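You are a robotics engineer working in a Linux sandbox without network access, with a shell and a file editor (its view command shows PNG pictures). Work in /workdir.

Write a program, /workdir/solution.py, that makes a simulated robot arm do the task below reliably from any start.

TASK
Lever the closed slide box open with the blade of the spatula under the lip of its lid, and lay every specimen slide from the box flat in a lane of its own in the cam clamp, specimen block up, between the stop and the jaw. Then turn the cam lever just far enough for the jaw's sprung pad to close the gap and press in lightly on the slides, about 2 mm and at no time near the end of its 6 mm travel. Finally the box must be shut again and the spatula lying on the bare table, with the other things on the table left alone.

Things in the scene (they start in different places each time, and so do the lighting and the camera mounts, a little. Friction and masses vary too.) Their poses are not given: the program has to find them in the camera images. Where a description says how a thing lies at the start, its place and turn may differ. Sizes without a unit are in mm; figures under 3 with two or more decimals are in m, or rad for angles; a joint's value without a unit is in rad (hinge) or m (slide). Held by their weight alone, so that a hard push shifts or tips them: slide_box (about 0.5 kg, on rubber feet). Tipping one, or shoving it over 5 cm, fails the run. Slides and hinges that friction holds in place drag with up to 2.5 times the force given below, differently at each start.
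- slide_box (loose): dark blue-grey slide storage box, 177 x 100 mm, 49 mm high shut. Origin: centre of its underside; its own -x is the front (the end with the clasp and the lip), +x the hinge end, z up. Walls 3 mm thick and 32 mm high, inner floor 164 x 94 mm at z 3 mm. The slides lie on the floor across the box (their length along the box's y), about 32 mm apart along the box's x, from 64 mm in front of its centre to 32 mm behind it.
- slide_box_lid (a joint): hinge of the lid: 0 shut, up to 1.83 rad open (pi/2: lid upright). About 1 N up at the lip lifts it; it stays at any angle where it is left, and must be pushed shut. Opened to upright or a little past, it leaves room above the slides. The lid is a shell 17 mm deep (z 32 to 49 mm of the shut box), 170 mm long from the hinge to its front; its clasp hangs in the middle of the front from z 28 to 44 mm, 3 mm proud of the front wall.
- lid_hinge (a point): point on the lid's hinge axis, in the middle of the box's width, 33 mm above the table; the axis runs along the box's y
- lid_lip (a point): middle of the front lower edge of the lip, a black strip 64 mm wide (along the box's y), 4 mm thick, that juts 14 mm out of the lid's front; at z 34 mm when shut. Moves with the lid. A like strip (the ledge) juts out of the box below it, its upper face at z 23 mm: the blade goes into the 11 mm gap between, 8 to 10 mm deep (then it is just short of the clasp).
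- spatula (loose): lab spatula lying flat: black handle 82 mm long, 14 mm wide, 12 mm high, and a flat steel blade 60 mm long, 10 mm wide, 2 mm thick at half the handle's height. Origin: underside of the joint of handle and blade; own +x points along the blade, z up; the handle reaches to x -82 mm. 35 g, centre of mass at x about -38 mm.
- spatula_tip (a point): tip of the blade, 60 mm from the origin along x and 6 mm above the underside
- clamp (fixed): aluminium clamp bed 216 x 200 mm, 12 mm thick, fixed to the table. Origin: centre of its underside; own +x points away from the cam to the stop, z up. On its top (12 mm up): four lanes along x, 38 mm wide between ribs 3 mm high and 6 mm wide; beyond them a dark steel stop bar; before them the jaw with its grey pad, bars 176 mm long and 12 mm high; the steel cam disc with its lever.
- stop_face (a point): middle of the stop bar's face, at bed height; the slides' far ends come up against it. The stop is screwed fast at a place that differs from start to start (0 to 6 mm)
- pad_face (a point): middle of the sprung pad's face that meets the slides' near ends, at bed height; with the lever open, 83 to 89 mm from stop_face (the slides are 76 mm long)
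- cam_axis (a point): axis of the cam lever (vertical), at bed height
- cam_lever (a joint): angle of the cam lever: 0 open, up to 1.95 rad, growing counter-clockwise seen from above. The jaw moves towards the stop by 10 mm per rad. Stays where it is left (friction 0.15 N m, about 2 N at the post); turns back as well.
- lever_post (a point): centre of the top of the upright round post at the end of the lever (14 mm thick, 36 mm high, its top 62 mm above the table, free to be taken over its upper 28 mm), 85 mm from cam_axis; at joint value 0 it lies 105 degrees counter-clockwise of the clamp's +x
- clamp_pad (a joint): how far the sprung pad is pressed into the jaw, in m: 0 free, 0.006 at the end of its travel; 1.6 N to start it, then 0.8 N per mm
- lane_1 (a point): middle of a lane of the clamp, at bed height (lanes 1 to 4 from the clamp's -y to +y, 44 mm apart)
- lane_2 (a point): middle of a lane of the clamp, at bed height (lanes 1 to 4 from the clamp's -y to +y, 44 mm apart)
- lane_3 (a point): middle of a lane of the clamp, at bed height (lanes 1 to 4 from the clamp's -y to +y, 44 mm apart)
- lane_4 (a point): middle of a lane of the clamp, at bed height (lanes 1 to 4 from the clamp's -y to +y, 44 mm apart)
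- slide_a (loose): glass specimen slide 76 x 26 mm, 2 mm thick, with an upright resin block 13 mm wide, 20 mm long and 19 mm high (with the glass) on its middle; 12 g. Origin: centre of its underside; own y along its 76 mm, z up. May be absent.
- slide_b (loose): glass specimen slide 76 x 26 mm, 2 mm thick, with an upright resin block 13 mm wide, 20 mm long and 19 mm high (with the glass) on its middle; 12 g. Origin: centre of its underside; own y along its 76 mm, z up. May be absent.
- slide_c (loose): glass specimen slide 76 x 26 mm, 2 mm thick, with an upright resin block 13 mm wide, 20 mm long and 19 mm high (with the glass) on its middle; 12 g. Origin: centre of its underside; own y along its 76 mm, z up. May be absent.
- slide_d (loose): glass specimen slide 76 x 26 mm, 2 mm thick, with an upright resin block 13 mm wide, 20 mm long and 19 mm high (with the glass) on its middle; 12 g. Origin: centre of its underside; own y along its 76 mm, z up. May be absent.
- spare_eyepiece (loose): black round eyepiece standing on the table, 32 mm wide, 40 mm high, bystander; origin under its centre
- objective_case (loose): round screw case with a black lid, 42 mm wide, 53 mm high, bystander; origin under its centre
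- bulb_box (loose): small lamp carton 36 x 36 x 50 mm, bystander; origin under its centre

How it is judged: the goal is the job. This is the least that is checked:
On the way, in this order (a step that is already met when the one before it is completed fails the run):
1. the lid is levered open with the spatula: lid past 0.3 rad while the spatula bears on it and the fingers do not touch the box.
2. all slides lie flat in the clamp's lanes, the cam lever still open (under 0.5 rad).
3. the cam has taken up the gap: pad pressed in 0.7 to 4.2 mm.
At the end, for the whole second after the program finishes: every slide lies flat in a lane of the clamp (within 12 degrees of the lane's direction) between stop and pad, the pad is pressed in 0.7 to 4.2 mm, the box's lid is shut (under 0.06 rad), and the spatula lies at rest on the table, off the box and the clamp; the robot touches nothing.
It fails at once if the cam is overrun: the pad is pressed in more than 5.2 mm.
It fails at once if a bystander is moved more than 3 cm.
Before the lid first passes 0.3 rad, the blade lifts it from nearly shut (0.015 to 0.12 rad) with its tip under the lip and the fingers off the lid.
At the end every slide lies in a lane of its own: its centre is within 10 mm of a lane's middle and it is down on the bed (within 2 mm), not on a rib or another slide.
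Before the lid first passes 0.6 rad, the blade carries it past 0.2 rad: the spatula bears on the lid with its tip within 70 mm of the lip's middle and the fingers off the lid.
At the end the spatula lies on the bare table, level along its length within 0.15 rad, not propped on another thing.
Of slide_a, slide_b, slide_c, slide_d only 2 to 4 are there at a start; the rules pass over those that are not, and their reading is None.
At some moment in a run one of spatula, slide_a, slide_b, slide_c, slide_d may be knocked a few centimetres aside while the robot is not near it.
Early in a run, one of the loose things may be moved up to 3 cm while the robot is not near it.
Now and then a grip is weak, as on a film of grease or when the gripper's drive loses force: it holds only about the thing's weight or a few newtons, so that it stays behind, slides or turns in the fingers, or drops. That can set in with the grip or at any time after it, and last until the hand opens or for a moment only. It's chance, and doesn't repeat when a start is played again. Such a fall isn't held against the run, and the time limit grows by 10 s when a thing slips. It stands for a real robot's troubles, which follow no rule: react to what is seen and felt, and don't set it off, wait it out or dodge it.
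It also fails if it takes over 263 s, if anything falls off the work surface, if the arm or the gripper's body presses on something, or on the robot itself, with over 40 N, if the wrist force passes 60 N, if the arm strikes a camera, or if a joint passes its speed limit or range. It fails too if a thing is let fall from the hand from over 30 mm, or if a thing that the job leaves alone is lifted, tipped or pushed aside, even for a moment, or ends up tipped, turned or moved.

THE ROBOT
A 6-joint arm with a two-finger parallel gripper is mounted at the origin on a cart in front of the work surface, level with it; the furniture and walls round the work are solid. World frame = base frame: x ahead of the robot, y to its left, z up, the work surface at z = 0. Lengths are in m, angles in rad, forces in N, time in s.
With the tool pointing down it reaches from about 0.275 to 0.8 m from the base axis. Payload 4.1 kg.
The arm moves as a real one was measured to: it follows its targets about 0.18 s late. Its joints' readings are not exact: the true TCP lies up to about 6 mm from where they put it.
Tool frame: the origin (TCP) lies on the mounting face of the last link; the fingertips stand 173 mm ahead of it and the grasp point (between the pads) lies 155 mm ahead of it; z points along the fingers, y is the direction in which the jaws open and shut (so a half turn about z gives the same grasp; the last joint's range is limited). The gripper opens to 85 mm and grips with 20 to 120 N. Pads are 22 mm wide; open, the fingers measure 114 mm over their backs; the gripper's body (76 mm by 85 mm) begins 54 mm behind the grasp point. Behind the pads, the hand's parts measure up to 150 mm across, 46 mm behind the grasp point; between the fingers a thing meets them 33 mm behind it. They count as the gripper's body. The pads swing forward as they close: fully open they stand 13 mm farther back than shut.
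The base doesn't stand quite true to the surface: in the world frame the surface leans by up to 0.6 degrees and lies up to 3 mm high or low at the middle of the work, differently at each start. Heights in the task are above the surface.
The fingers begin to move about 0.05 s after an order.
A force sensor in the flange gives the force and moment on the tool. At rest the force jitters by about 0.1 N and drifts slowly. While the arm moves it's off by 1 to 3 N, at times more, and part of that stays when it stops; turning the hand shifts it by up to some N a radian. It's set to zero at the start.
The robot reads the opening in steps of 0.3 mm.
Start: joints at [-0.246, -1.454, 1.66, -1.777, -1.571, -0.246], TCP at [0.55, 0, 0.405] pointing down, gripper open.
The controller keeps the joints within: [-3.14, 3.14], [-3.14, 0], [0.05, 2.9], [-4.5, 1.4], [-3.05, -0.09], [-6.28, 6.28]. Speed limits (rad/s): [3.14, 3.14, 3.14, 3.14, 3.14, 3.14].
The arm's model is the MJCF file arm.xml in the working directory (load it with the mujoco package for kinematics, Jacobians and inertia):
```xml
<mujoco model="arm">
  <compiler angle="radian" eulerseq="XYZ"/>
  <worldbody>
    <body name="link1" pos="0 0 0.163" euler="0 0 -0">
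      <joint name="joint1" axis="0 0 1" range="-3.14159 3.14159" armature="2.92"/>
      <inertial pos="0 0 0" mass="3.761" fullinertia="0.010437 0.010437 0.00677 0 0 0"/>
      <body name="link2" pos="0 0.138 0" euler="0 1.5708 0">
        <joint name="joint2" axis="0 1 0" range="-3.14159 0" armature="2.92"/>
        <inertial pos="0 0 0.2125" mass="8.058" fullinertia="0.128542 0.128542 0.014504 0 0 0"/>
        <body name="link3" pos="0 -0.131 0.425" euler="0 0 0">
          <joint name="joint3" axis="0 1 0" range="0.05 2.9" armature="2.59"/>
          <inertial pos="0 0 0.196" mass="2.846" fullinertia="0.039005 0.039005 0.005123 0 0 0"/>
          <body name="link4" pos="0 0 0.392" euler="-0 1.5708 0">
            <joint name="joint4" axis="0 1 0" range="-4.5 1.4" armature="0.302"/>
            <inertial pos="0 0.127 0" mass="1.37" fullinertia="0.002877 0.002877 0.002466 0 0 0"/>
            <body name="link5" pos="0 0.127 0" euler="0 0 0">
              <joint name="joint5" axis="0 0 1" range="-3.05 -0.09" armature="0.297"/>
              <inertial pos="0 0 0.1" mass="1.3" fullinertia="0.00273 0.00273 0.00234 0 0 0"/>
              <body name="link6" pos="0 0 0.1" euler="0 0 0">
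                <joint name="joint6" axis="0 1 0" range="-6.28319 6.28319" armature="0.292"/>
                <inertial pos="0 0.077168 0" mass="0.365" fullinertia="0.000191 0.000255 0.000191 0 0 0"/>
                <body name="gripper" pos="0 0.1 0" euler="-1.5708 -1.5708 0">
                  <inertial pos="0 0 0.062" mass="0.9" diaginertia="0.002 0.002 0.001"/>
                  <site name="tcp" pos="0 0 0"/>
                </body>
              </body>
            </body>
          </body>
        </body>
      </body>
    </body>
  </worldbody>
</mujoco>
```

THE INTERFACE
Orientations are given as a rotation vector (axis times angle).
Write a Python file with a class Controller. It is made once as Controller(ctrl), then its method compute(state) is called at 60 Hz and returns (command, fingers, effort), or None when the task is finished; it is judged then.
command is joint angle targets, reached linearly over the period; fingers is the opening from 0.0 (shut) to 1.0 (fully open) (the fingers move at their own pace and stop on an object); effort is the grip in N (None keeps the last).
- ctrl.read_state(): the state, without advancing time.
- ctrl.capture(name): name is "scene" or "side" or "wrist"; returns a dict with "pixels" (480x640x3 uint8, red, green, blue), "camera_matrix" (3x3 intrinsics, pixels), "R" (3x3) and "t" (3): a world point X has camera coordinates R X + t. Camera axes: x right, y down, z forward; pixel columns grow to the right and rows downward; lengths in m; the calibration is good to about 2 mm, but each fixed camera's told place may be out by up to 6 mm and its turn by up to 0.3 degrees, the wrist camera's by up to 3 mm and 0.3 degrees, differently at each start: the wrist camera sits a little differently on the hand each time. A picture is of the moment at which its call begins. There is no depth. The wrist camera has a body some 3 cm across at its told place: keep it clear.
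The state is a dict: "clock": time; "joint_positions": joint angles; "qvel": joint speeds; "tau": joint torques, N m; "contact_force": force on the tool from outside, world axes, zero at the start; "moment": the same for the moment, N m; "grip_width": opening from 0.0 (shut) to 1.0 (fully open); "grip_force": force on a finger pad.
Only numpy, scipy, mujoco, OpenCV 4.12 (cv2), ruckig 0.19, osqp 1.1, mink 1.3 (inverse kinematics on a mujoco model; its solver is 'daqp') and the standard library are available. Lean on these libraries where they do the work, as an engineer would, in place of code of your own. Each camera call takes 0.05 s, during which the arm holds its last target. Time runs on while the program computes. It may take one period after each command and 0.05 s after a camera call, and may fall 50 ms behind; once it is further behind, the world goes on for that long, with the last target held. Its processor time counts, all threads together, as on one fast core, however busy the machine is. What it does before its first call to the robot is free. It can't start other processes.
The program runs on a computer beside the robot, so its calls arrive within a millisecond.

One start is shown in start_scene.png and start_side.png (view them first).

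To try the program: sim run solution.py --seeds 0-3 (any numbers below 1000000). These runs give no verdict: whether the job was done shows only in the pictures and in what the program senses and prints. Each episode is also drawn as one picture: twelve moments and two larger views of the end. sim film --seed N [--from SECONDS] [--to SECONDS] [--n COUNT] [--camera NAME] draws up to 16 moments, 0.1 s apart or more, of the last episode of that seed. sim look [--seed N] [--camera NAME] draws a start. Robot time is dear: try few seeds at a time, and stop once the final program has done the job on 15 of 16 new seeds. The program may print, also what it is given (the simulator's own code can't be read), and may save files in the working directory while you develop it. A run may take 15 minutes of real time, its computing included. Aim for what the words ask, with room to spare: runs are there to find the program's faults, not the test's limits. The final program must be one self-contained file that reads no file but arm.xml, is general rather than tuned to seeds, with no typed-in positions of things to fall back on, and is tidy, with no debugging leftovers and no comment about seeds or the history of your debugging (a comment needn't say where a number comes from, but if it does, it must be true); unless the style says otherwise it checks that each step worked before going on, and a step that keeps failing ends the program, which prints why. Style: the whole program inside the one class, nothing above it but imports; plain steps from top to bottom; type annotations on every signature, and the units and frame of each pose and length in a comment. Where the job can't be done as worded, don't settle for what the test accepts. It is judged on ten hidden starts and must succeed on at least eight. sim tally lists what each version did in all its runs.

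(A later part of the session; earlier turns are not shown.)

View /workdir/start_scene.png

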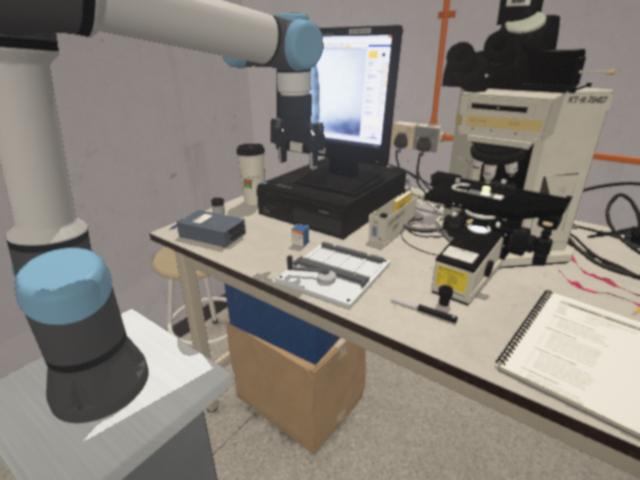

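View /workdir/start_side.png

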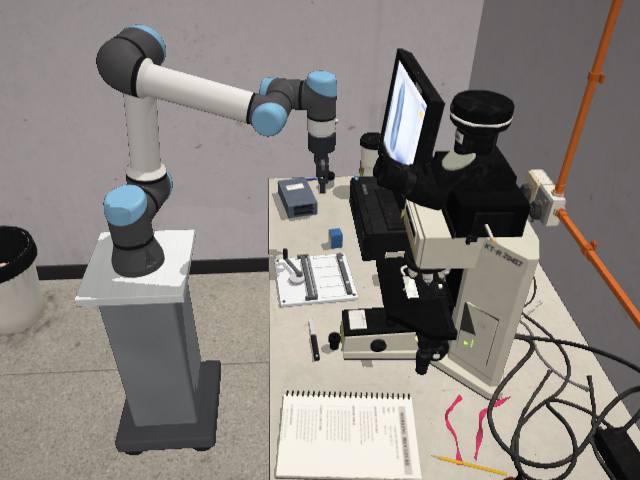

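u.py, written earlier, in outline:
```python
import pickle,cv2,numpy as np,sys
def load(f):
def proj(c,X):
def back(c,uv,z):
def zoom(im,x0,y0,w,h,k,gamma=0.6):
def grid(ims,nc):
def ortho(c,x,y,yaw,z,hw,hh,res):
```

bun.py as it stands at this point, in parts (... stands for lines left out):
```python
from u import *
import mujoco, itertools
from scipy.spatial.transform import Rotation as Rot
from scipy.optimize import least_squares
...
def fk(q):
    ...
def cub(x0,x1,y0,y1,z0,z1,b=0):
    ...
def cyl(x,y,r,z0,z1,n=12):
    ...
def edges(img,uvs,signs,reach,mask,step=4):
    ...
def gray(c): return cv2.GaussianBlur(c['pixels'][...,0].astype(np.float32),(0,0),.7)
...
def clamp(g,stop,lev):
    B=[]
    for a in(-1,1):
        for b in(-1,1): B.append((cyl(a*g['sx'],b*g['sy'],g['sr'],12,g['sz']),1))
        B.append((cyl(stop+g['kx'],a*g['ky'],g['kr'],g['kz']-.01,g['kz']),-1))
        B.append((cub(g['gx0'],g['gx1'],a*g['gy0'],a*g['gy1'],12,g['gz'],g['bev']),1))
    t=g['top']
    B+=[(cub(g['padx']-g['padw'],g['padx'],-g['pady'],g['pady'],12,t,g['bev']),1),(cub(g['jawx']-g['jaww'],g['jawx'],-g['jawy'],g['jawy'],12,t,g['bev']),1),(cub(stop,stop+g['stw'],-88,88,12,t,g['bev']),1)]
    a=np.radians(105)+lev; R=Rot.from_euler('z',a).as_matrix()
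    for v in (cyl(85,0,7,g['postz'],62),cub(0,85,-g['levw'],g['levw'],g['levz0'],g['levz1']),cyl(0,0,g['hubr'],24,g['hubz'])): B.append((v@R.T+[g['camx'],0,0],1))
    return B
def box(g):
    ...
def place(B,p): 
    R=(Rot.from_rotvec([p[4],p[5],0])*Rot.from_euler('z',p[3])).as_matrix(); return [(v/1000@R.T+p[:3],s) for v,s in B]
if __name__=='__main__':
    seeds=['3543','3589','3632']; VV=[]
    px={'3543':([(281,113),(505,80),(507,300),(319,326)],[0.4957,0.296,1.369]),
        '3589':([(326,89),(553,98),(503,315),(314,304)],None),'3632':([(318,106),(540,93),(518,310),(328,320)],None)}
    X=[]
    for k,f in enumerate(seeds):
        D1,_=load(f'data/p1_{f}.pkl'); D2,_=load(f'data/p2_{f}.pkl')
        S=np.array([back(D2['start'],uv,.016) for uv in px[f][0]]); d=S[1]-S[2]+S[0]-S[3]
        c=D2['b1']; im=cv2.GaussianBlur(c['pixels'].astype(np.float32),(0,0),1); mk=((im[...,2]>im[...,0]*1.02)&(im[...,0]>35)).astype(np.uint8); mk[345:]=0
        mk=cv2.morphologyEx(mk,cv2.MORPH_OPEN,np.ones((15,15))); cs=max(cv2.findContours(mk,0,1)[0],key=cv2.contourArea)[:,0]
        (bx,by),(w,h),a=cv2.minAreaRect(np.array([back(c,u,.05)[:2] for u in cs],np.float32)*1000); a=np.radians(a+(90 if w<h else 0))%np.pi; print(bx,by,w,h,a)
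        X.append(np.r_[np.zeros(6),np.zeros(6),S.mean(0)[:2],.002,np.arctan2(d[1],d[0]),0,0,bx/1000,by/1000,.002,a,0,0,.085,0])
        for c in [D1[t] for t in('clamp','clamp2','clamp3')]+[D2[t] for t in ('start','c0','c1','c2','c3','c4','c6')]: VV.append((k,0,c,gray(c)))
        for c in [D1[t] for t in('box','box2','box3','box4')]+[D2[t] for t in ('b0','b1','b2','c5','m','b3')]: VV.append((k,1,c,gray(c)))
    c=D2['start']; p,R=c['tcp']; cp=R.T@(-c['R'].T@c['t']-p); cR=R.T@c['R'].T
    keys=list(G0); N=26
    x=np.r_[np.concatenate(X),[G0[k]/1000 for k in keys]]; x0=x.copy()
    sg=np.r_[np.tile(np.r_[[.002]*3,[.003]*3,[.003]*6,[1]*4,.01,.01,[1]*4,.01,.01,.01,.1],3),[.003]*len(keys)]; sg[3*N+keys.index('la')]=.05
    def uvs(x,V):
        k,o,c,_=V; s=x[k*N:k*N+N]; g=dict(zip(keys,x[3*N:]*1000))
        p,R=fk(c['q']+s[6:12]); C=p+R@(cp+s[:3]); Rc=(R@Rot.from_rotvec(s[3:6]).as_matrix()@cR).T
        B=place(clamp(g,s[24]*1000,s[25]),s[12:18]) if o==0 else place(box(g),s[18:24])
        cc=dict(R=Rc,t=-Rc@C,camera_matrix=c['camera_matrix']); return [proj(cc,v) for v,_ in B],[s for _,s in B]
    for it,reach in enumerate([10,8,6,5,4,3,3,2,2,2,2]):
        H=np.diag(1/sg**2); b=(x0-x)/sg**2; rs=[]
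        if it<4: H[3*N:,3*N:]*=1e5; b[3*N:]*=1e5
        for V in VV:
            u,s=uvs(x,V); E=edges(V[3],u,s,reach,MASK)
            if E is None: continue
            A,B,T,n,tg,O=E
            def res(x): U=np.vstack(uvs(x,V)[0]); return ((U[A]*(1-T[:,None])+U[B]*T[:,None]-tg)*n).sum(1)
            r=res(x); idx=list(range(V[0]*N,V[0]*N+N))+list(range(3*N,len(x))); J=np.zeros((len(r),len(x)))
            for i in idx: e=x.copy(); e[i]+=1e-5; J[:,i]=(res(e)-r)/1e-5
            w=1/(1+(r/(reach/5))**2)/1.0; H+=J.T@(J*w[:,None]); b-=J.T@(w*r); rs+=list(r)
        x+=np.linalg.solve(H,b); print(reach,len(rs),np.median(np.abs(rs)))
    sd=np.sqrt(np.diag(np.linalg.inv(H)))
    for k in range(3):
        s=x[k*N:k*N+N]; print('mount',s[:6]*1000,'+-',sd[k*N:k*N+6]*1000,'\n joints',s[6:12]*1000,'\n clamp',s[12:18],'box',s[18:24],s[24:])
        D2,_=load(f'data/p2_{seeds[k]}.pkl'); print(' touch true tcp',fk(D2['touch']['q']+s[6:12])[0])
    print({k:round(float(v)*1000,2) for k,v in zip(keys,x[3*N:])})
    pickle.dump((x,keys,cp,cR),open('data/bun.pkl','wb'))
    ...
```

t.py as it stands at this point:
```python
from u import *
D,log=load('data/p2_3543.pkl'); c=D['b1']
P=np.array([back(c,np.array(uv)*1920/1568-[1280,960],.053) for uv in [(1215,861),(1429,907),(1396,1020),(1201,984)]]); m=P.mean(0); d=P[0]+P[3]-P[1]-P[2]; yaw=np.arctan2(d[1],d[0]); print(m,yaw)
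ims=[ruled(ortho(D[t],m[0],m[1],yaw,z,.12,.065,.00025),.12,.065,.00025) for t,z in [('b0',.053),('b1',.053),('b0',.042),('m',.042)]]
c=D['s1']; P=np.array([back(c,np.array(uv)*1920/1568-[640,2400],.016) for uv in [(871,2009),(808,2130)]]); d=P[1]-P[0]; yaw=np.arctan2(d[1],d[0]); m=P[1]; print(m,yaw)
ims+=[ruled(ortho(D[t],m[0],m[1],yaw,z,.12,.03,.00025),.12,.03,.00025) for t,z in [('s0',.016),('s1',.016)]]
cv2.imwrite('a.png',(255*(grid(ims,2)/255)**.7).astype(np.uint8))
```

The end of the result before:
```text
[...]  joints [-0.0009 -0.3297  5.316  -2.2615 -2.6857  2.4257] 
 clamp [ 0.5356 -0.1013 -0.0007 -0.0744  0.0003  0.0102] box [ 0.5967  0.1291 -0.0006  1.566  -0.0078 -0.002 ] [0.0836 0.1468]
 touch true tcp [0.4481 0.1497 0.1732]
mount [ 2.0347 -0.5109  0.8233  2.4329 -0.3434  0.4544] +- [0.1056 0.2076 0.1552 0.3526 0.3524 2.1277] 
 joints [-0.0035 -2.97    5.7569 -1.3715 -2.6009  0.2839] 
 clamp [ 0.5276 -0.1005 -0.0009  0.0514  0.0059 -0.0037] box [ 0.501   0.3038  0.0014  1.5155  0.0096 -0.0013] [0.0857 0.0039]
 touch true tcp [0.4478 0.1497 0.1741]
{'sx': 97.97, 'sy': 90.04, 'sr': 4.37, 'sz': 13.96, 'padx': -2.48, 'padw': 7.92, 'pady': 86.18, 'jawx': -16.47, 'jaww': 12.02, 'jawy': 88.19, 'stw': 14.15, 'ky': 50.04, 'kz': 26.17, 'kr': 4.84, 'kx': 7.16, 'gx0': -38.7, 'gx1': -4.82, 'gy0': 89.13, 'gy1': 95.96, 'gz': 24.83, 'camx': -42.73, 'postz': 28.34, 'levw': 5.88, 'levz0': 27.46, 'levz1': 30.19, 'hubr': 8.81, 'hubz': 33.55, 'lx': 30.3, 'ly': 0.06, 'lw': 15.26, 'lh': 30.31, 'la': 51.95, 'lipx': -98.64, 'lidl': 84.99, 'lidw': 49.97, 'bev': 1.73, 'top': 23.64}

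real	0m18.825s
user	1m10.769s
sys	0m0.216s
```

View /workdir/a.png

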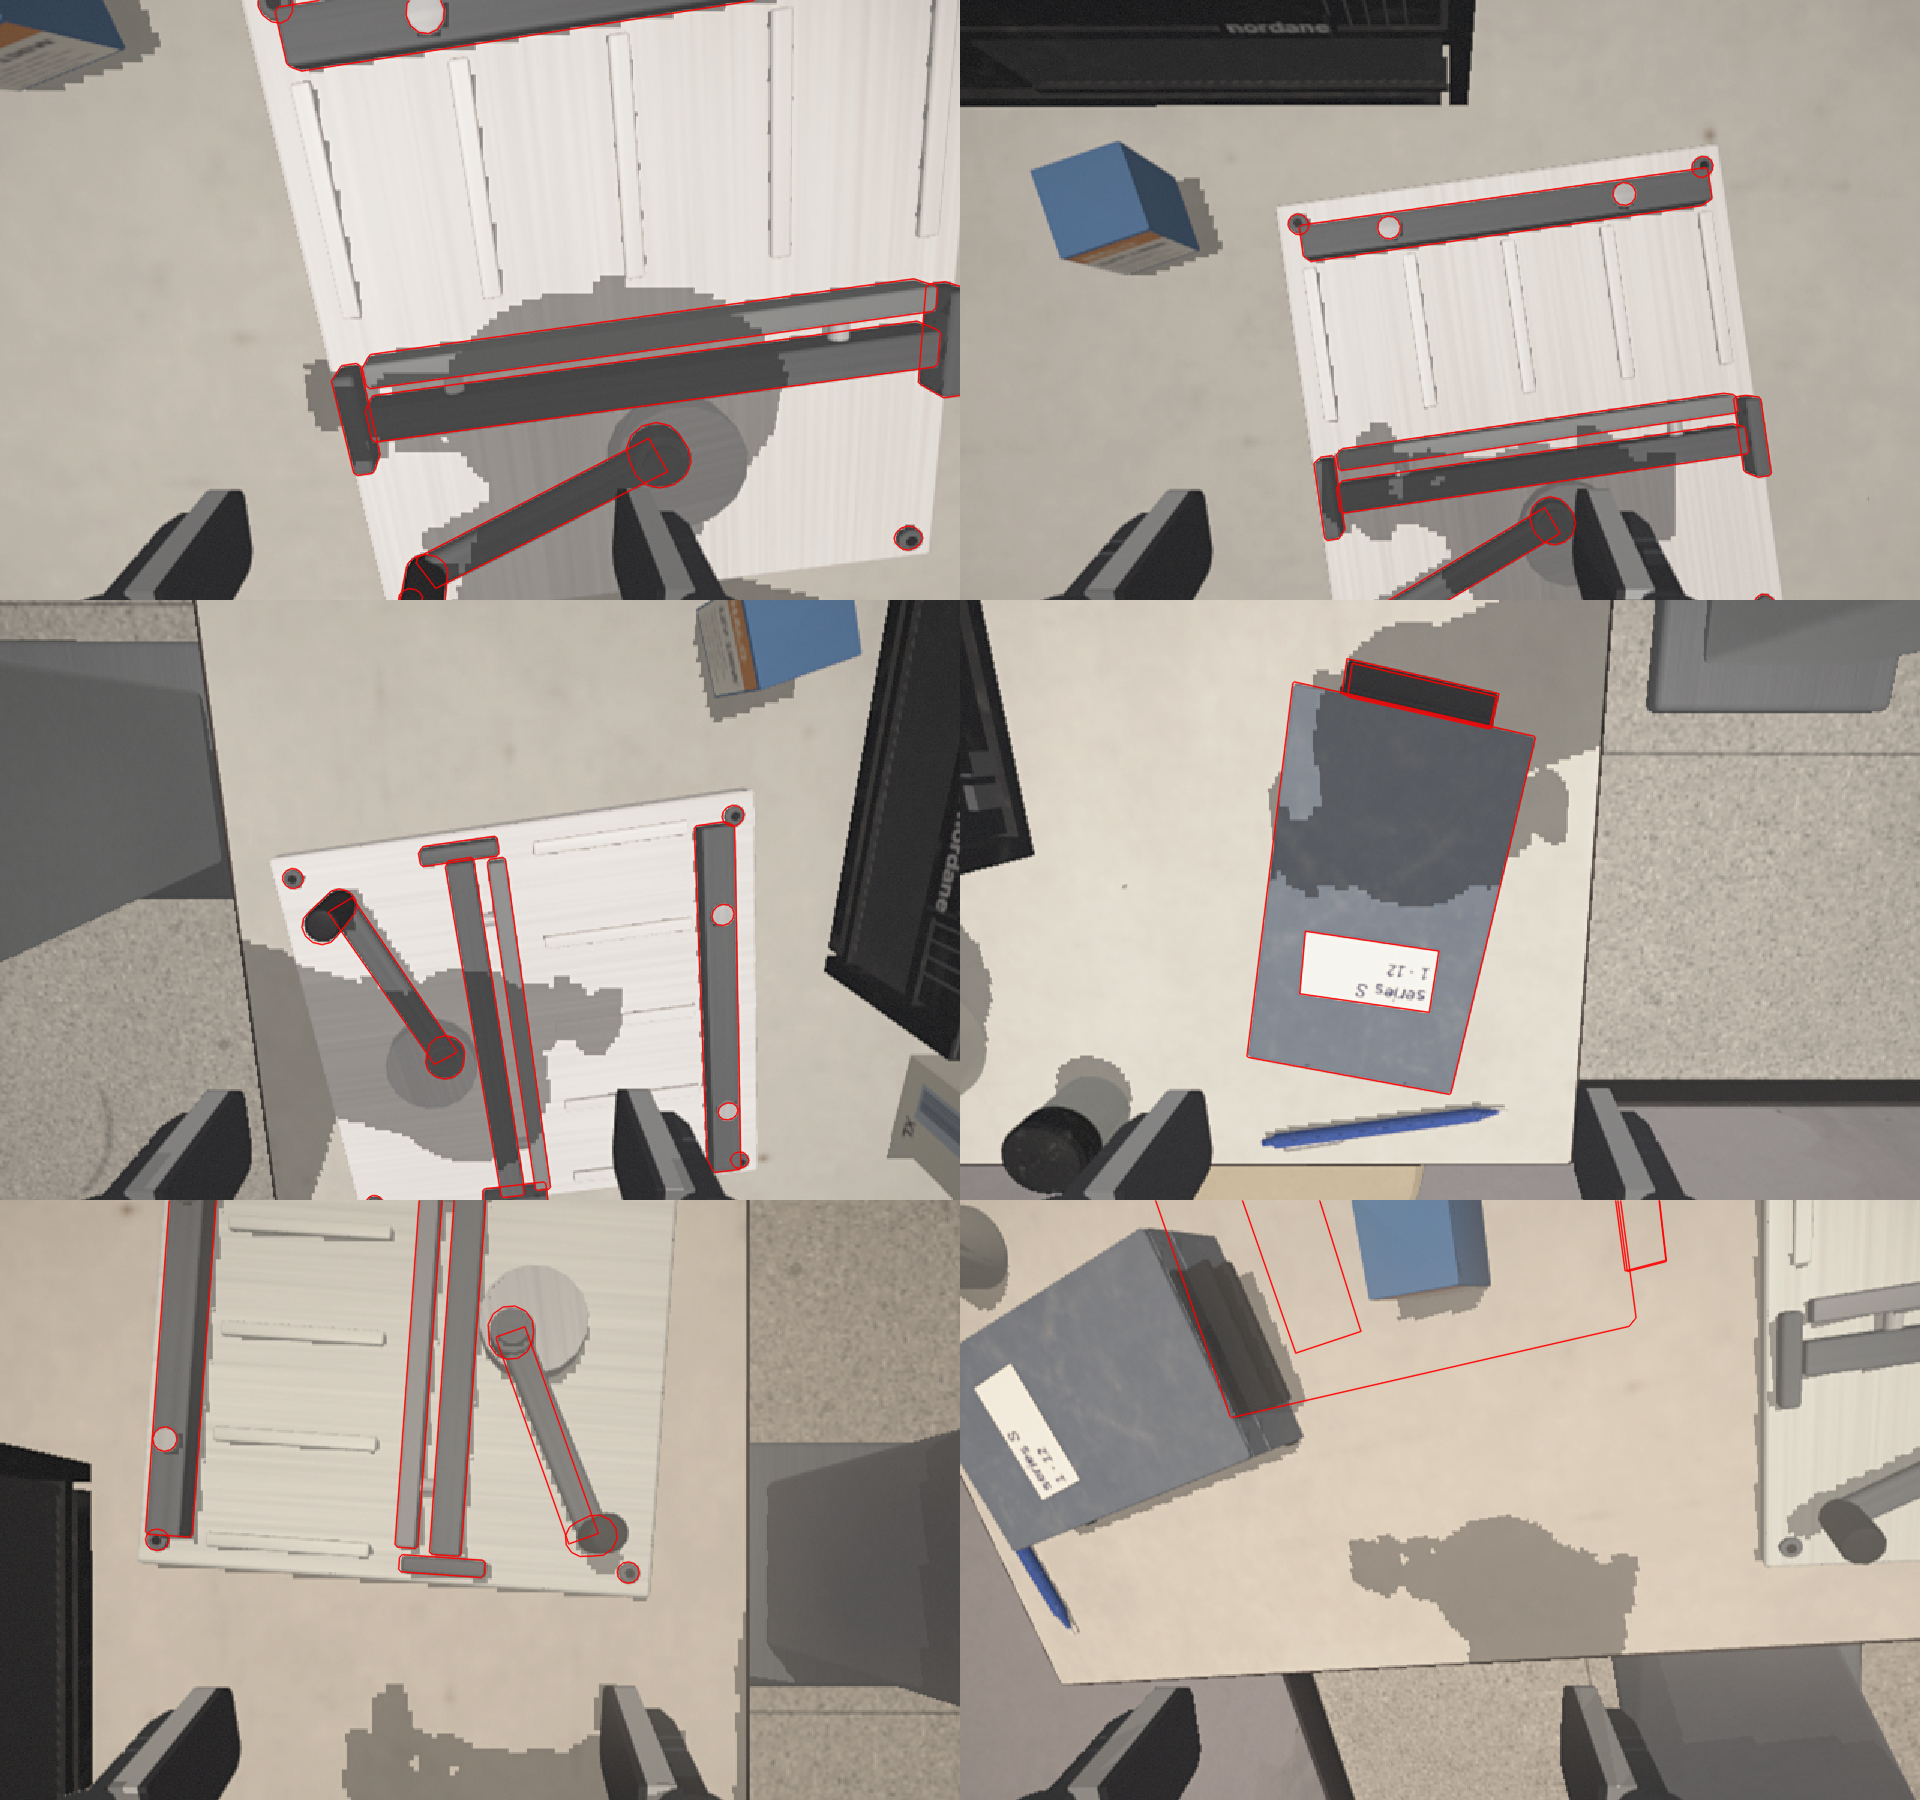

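```bash
cd /workdir; python3 - <<'E'
s=open('bun.py').read()
s=s.replace("im[...,0]*1.02","im[...,0]*.95").replace("(im[...,0]>35)","(im[...,0]>35)&(im[...,2]<1.35*im[...,0])")
s=s.replace("t=g['top']","t=g['top']; g=dict(g); g['padx']+=10*lev; g['jawx']+=10*lev")
s=s.replace("padx=-1,","padx=-3,").replace("jawx=-15","jawx=-17").replace("camx=-45","camx=-43").replace("top=24)","top=24,df=0,dcx=0,dcy=0,k1=0)")
s=s.replace(".085,0])",".083,[.13,.08,.0][k]])")
s=s.replace("return [proj(cc,v) for v,_ in B]","K=c['camera_matrix']; pp=K[:2,2]; f=K[0,0]\n        def P(v): n=(proj(cc,v)-pp)/f; return pp+[g['dcx'],g['dcy']]+n*(f+g['df'])*(1+g['k1']/100*np.minimum((n*n).sum(1),1)[:,None])\n        return [P(v) for v,_ in B]")
open('bun.py','w').write(s)
E
OMP_NUM_THREADS=1 python3 bun.py
```

View /workdir/a.png

```text
496.1148986816406 295.3345947265625 175.1820068359375 105.0022964477539 1.3638139821353386
566.5889282226562 306.4834289550781 99.12203216552734 170.08973693847656 1.717141356331522
501.2428283691406 303.0774841308594 173.16070556640625 101.99174499511719 1.517958811293561
10 22272 1.9894254126914088
8 22504 0.5518100609462632
6 22483 0.39201736696911144
5 22461 0.34300220001450055
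4 22423 0.31742604888625026
3 22800 0.1781186559098012
3 22821 0.15847476049253056
2 22685 0.15122081755637407
2 22663 0.14722035349518203
2 22643 0.14563866744409842
2 22628 0.14543347004758234
mount [ 1.0549 -1.7751  2.2145 -4.4561  1.4712  1.9381] +- [0.1043 0.2009 0.2296 0.3582 0.4835 2.1253] 
 joints [-0.0038 -4.6536  6.1104 -0.9605 -2.3781  1.5657] 
 clamp [ 0.5322 -0.0796  0.0034  0.1378  0.0044 -0.0016] box [ 0.4961  0.2953  0.005   1.3579  0.0081 -0.0031] [0.0809 0.1291]
 touch true tcp [0.4476 0.1497 0.1779]
mount [ 0.7744  1.5016  1.911  -1.7112  1.1569  1.9625] +- [0.1129 0.2078 0.2381 0.3266 0.4627 2.1284] 
 joints [-0.0015 -3.4934  6.3519 -1.6461 -2.3997  2.2166] 
 clamp [ 0.5351 -0.1012  0.0004 -0.0739 -0.0014  0.007 ] box [ 0.5652  0.3029 -0.0006  1.7116  0.0026  0.0084] [0.0841 0.1929]
 touch true tcp [0.4476 0.1497 0.1742]
mount [ 1.914  -0.5503  1.2677  2.1392  0.0586  0.2712] +- [0.1097 0.2072 0.2374 0.3608 0.5017 2.127 ] 
 joints [-0.0037 -3.6493  5.8066 -1.5127 -2.453   0.0977] 
 clamp [ 0.5291 -0.1005 -0.0005  0.0517  0.0058 -0.003 ] box [ 0.5011  0.304   0.0017  1.5158  0.0095 -0.0031] [0.0844 0.0193]
 touch true tcp [0.4478 0.1497 0.1744]
{'sx': 98.15, 'sy': 90.11, 'sr': 4.4, 'sz': 13.94, 'padx': -4.03, 'padw': 7.93, 'pady': 86.19, 'jawx': -18.02, 'jaww': 12.03, 'jawy': 88.13, 'stw': 14.17, 'ky': 50.07, 'kz': 26.13, 'kr': 4.84, 'kx': 7.15, 'gx0': -38.88, 'gx1': -5.15, 'gy0': 89.2, 'gy1': 96.03, 'gz': 24.63, 'camx': -43.08, 'postz': 27.57, 'levw': 5.96, 'levz0': 27.41, 'levz1': 29.87, 'hubr': 8.94, 'hubz': 33.09, 'lx': 30.27, 'ly': -0.02, 'lw': 15.24, 'lh': 30.29, 'la': 52.14, 'lipx': -98.68, 'lidl': 85.03, 'lidw': 49.99, 'bev': 1.55, 'top': 23.42, 'df': -0.71, 'dcx': 0.08, 'dcy': -0.2, 'k1': -0.06}
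```

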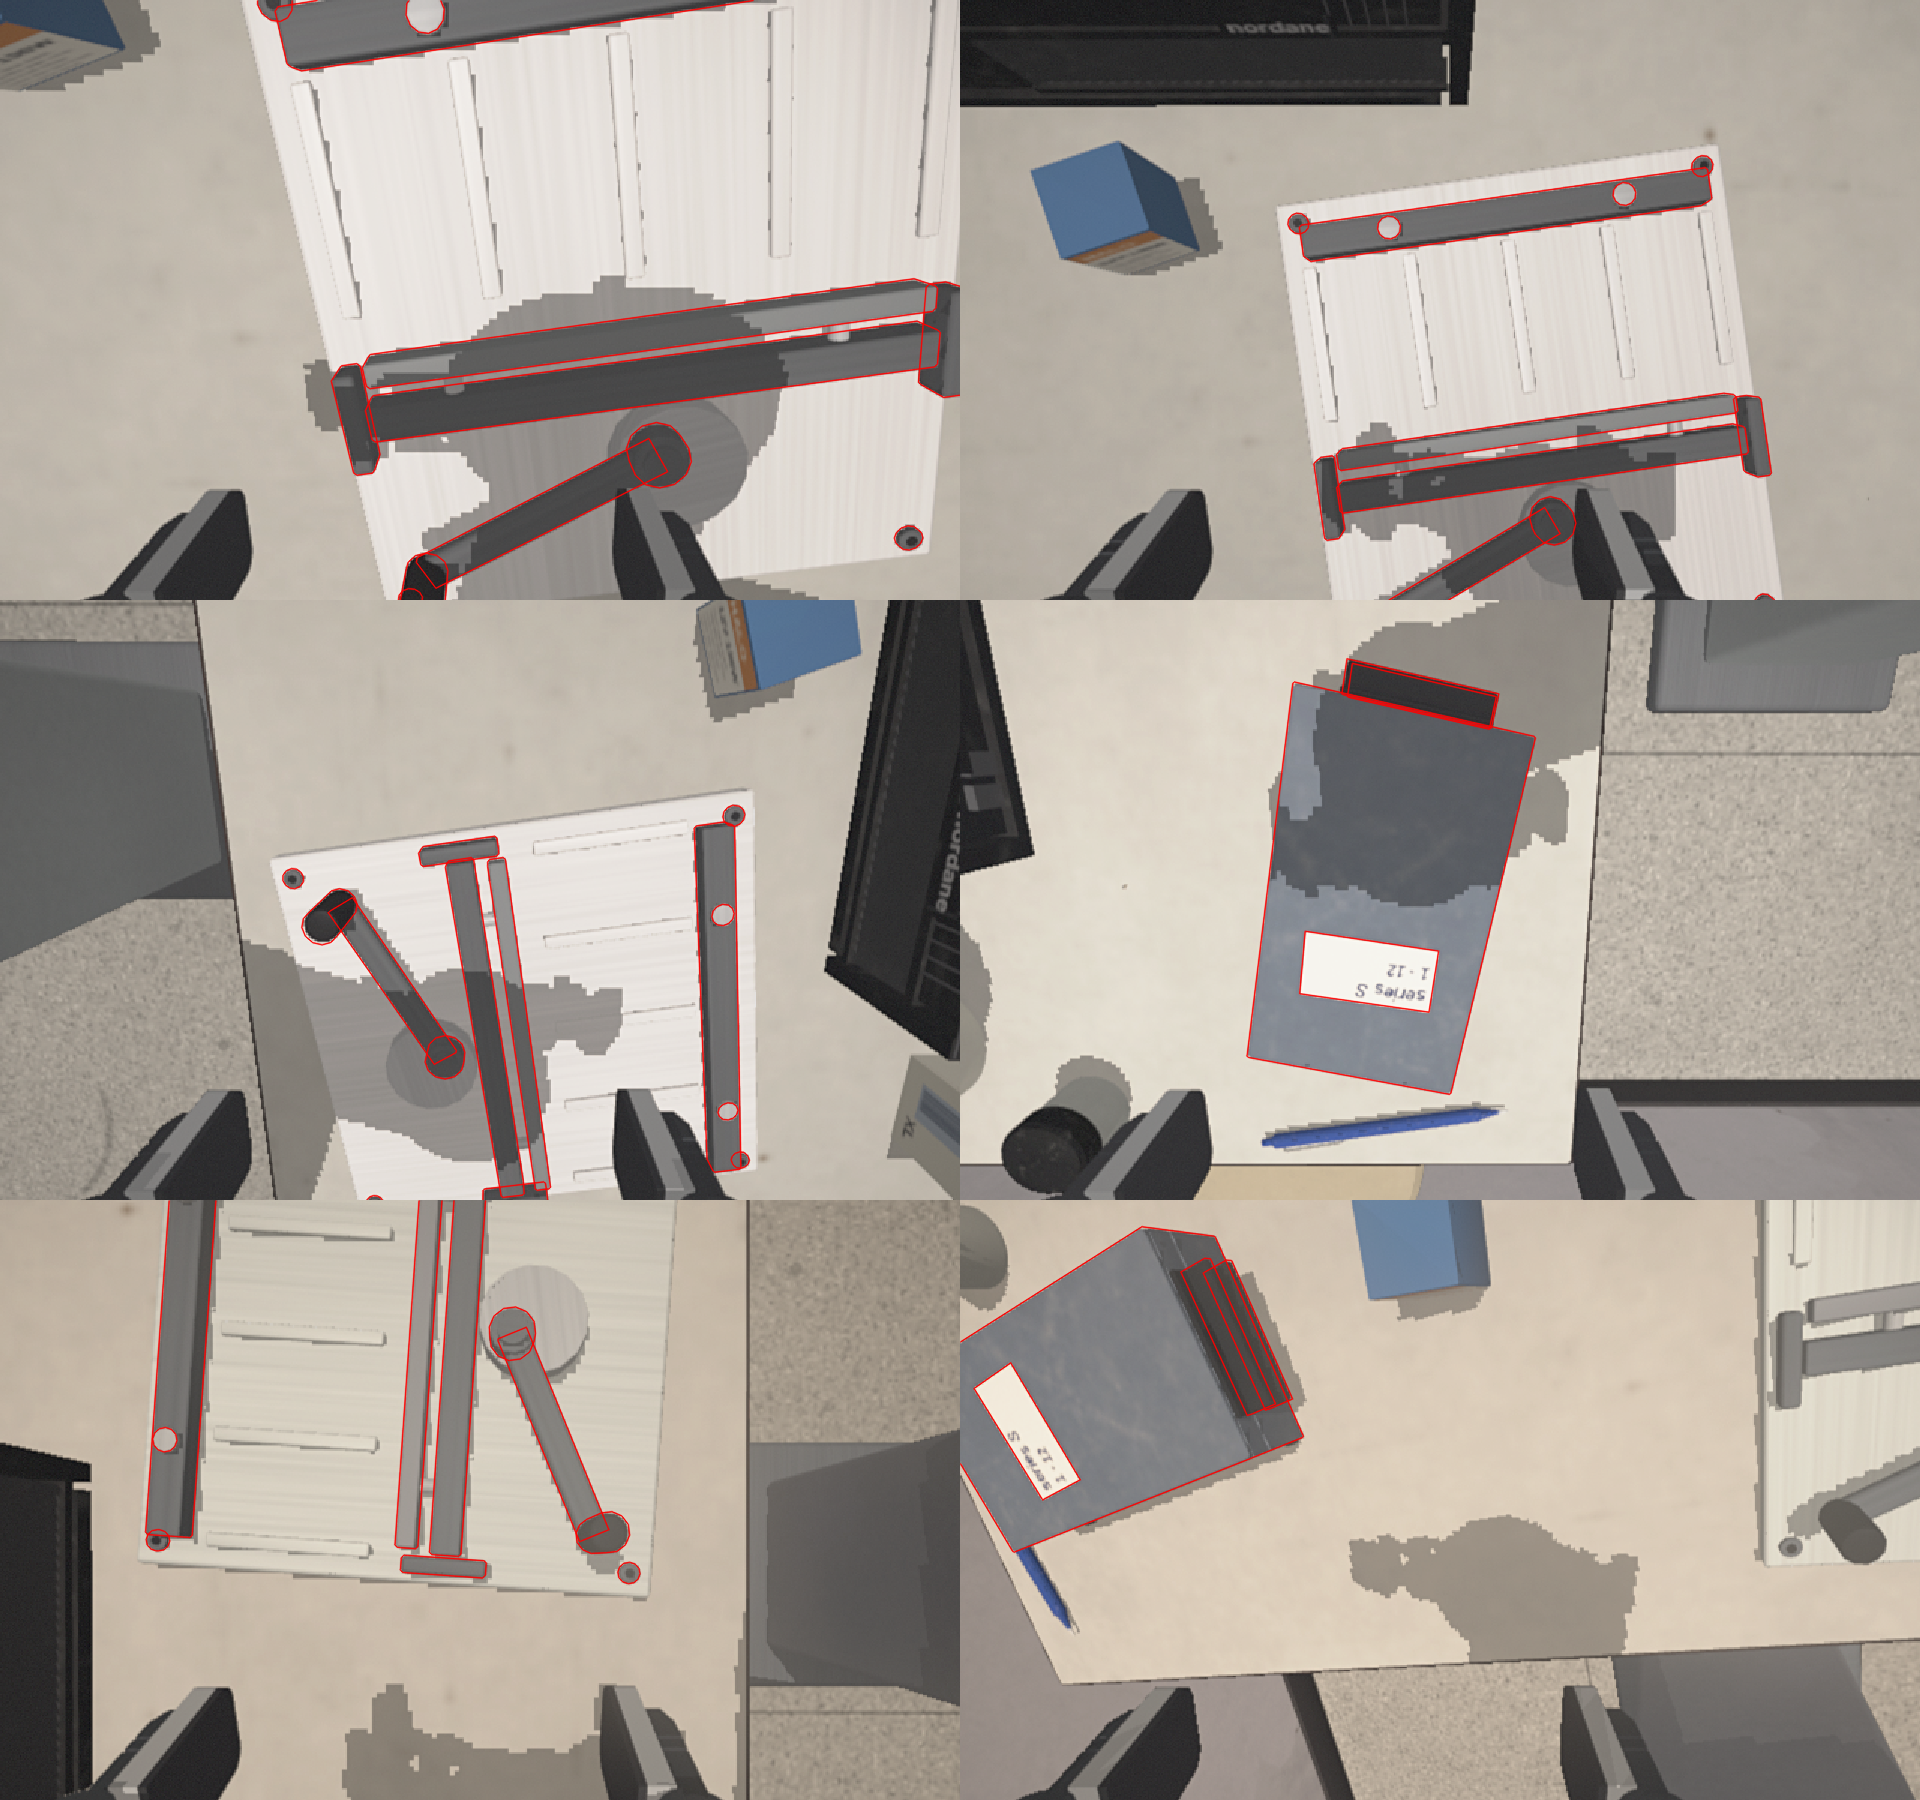

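```bash
cd /workdir; cat > fing.py <<'E'
from bun import *
x,keys,cp,cR=pickle.load(open('data/bun.pkl','rb'))
seeds=['3543','3589','3632']; N=26
ONE=np.ones((480,640),np.uint8); ONE[405:]=0
def pads(g): return [cub(g[0],g[1],s*g[2]+g[6],s*g[3]+g[6],g[4],g[5])/1000 for s in(-1,1)]
def cam(mt,K):
    Rc=(Rot.from_rotvec(mt[3:6]).as_matrix()@cR).T; return dict(R=Rc,t=-Rc@(cp+mt[:3]),camera_matrix=K)
def fit(fun,imgs,x,sg,reaches):
    x0=x.copy()
    for reach in reaches:
        H=np.diag(1/sg**2); b=(x0-x)/sg**2; rs=[]
        for k,im in imgs:
            A,B,T,n,tg,O=edges(im,fun(x,k),[1,1],reach,ONE,2)
            def res(x): U=np.vstack(fun(x,k)); return ((U[A]*(1-T[:,None])+U[B]*T[:,None]-tg)*n).sum(1)
            r=res(x); J=np.array([(res(x+e*1e-2)-r)/1e-2 for e in np.eye(len(x))]).T; w=1/(1+(r/(reach/5))**2)
            H+=J.T@(J*w[:,None]); b-=J.T@(w*r); rs+=list(r)
        x=x+np.linalg.solve(H,b)
    return x,np.median(np.abs(rs))
imgs=[];M=[];DD=[]
for k,f in enumerate(seeds):
    D,_=load(f'data/p2_{f}.pkl'); DD.append(D); K=D['c0']['camera_matrix']; mt=x[k*N:k*N+6].copy(); mt[2]-=.00075; mt[5]=0; M.append(mt)
    imgs+=[(k,gray(D[t])) for t in('c1','c2','c3','c4','c6','m','b0','start')]
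g,e=fit(lambda g,k:[proj(cam(M[k],K),v) for v in pads(g)],imgs,np.array([-11,11,42.5,44,122,159.,0]),np.array([1,1,1,1,.1,1,.01]),[6,4,3,2,2,2]); print(g,e)
for k in range(3):
    print('true',M[k]*1000)
    for t in ('start','c0','c2','c3','m','b0','b1','s0'):
        r,e=fit(lambda r,k:[proj(cam(np.r_[r/1000,0,0,0],K),v) for v in pads(g)],[(k,gray(DD[k][t]))],np.zeros(3),np.ones(3)*2,[12,8,5,3,2,2]); print(t,r,e)
ims=[]
for k in range(3):
  for x0 in (70,390):
    im=zoom(DD[k]['c3']['pixels'],x0,310,120,120,5)
    for v in pads(g): u=proj(cam(M[k],K),v)-[x0,310]; cv2.polylines(im,[(cv2.convexHull(((u+.5)*5-.5).astype(np.float32))*16).astype(np.int32)],1,(0,0,255),1,cv2.LINE_AA,4)
    ims.append(im)
cv2.imwrite('a.png',grid(ims,3))
E
OMP_NUM_THREADS=1 python3 fing.py
```

View /workdir/a.png

```text
[-11.468   10.7185  43.0355  44.4336 122.7407 160.7107   0.0448] 0.29519364600069514
true [ 1.0549 -1.7751  1.4645 -4.4561  1.4712  0.    ]
start [ 1.2664 -1.3737  1.7981] 0.2127921726439517
c0 [ 1.2657 -1.3701  1.8088] 0.2088735275949878
c2 [ 1.273  -1.3732  1.8104] 0.18724516114702905
c3 [ 1.2736 -1.377   1.7878] 0.19718567286437358
m [ 1.2756 -1.3738  1.8552] 0.20690653131142783
b0 [ 1.2767 -1.3576  1.7599] 0.2619759888020471
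b1 [ 1.2799 -1.3665  1.7888] 0.2162753951984481
s0 [ 1.2903 -1.3547  1.8712] 0.22509960790063224
true [ 0.7744  1.5016  1.161  -1.7112  1.1569  0.    ]
start [0.8629 1.6383 1.2826] 0.1310668985207038
c0 [0.8596 1.6399 1.2623] 0.13434518179070826
c2 [0.8638 1.639  1.2657] 0.1776551761598574
c3 [0.8743 1.6459 1.2632] 0.15721236115250803
m [0.8652 1.626  1.2666] 0.11768242821493823
b0 [0.8691 1.6455 1.2699] 0.14453797765866278
b1 [0.8845 1.6511 1.2548] 0.1973798348276866
s0 [0.8863 1.6546 1.2485] 0.15436119008724725
true [ 1.914  -0.5503  0.5177  2.1392  0.0586  0.    ]
start [ 1.8326 -0.7064  0.2668] 0.1287135560747227
c0 [ 1.8343 -0.7092  0.2728] 0.12035969963845235
c2 [ 1.8443 -0.7038  0.2717] 0.12490660691746502
c3 [ 1.8437 -0.706   0.2623] 0.12905546399328743
m [ 1.8383 -0.7044  0.2648] 0.12127431907569344
b0 [ 1.8418 -0.7042  0.2798] 0.12284548951678911
b1 [ 1.8498 -0.7     0.2632] 0.1344605916536155
s0 [ 1.8501 -0.6934  0.263 ] 0.12197989851281807
```

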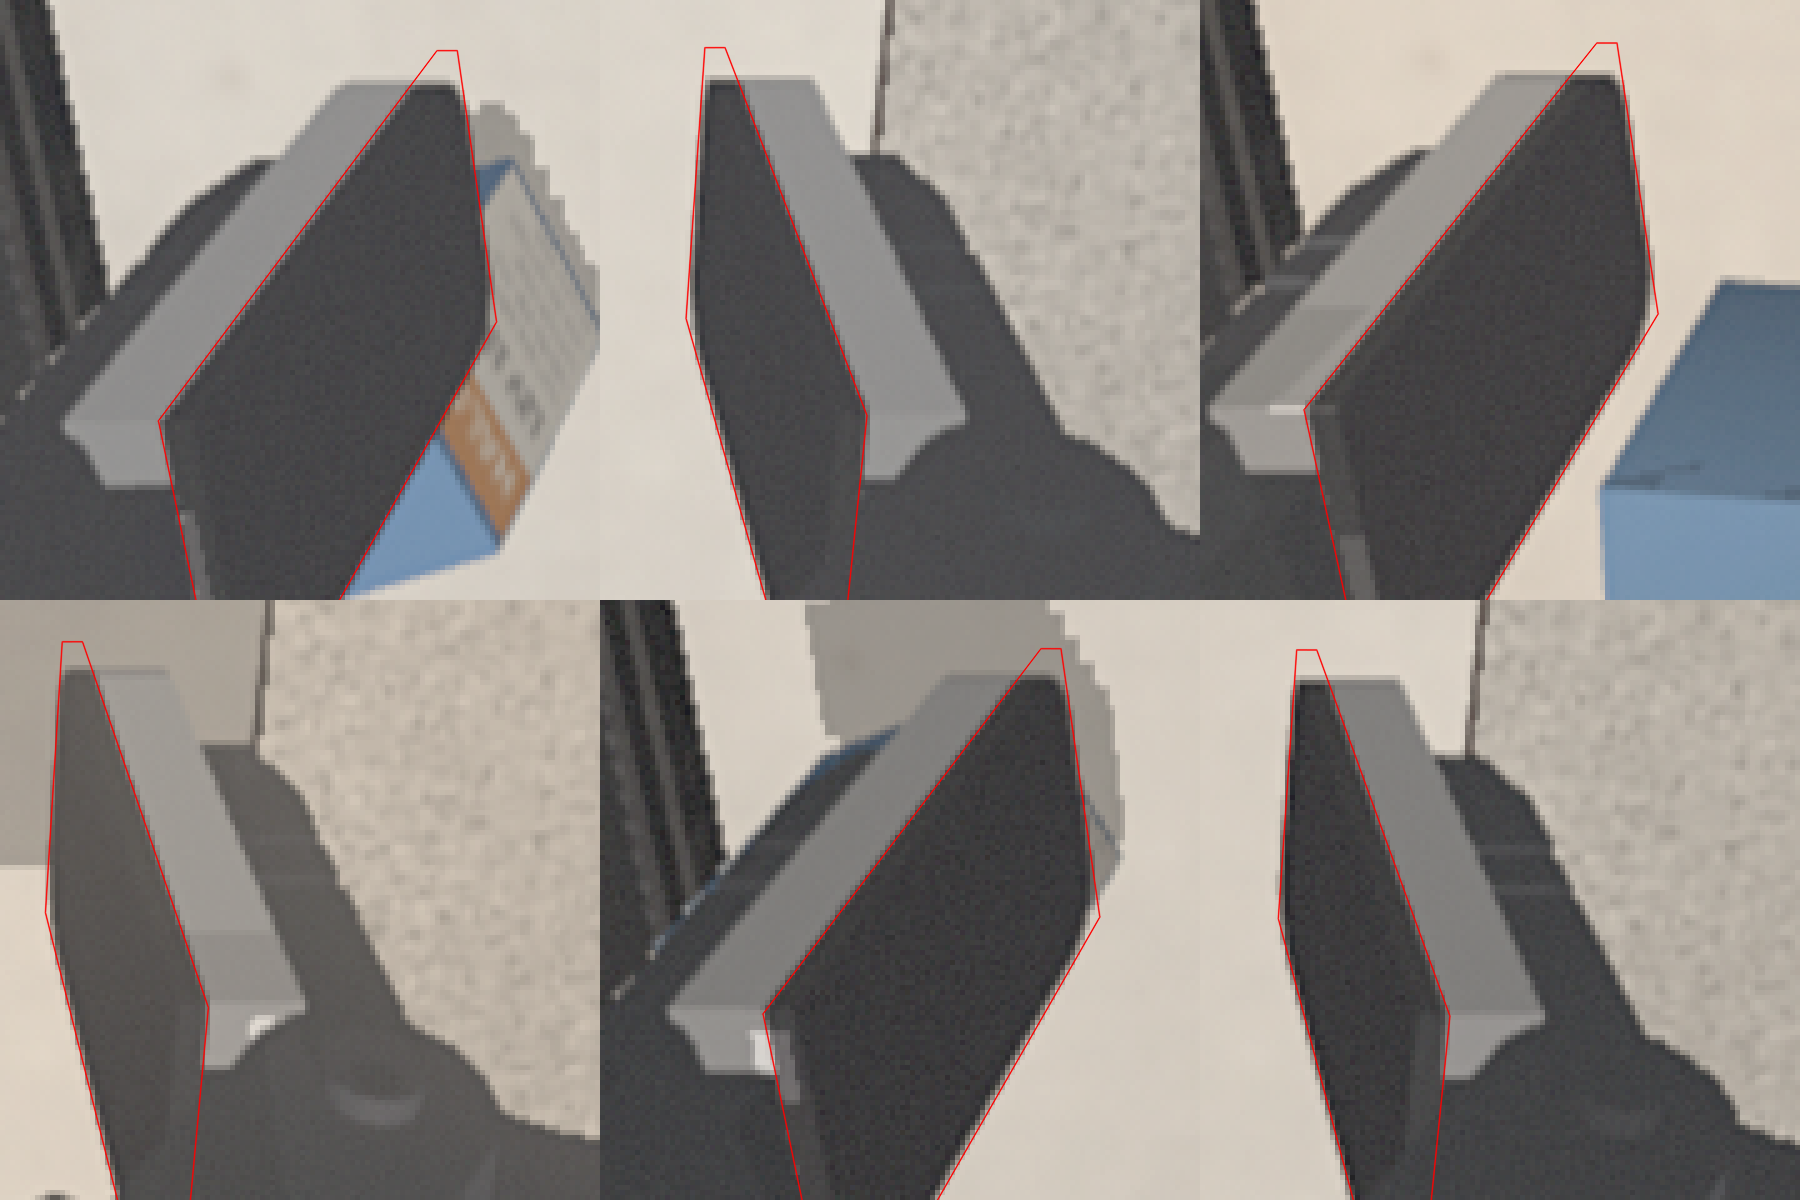

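```bash
cd /workdir; rm pics/look_*; cat > t.py <<'E'
from u import *
import subprocess
ims=[]
for s in range(6,36):
    f=subprocess.run(f'sim look --seed {s} --camera side'.split(),capture_output=True,text=True).stdout.split()[-1]
    im=cv2.resize(cv2.imread(f)[160:420,255:385],None,fx=1.5,fy=1.5,interpolation=cv2.INTER_CUBIC); cv2.putText(im,str(s),(2,15),0,.6,(0,255,255),2); ims.append(im)
cv2.imwrite('a.png',grid(ims,10))
D,_=load('data/p1_3543.pkl')
def tri(a,b):
    P=[D[k]['camera_matrix']@np.c_[D[k]['R'],D[k]['t']] for k in('scene','side')]
    X=cv2.triangulatePoints(P[0],P[1],np.array(a,float),np.array(b,float)).ravel(); return X[:3]/X[3]
print('monitor top near',tri((400,27),(418,93)),'eyepiece',tri((478,63),(395,190)))
for t in('start','c2'):
    c=load('data/p2_3543.pkl')[0][t]
print(back(D['start'],(200,40),0),back(D['start'],(200,347),0),back(D['spat'],(480,20),0),back(D['spat'],(625,190),0))
E
python3 t.py
```

View /workdir/a.png

```text
monitor top near [ 0.7632 -0.1258  0.5472] eyepiece [ 0.6618 -0.36    0.4502]
[0.6736 0.0881 0.    ] [0.3864 0.1165 0.    ] [ 0.5716 -0.4018  0.    ] [ 0.4503 -0.5308  0.    ]
```

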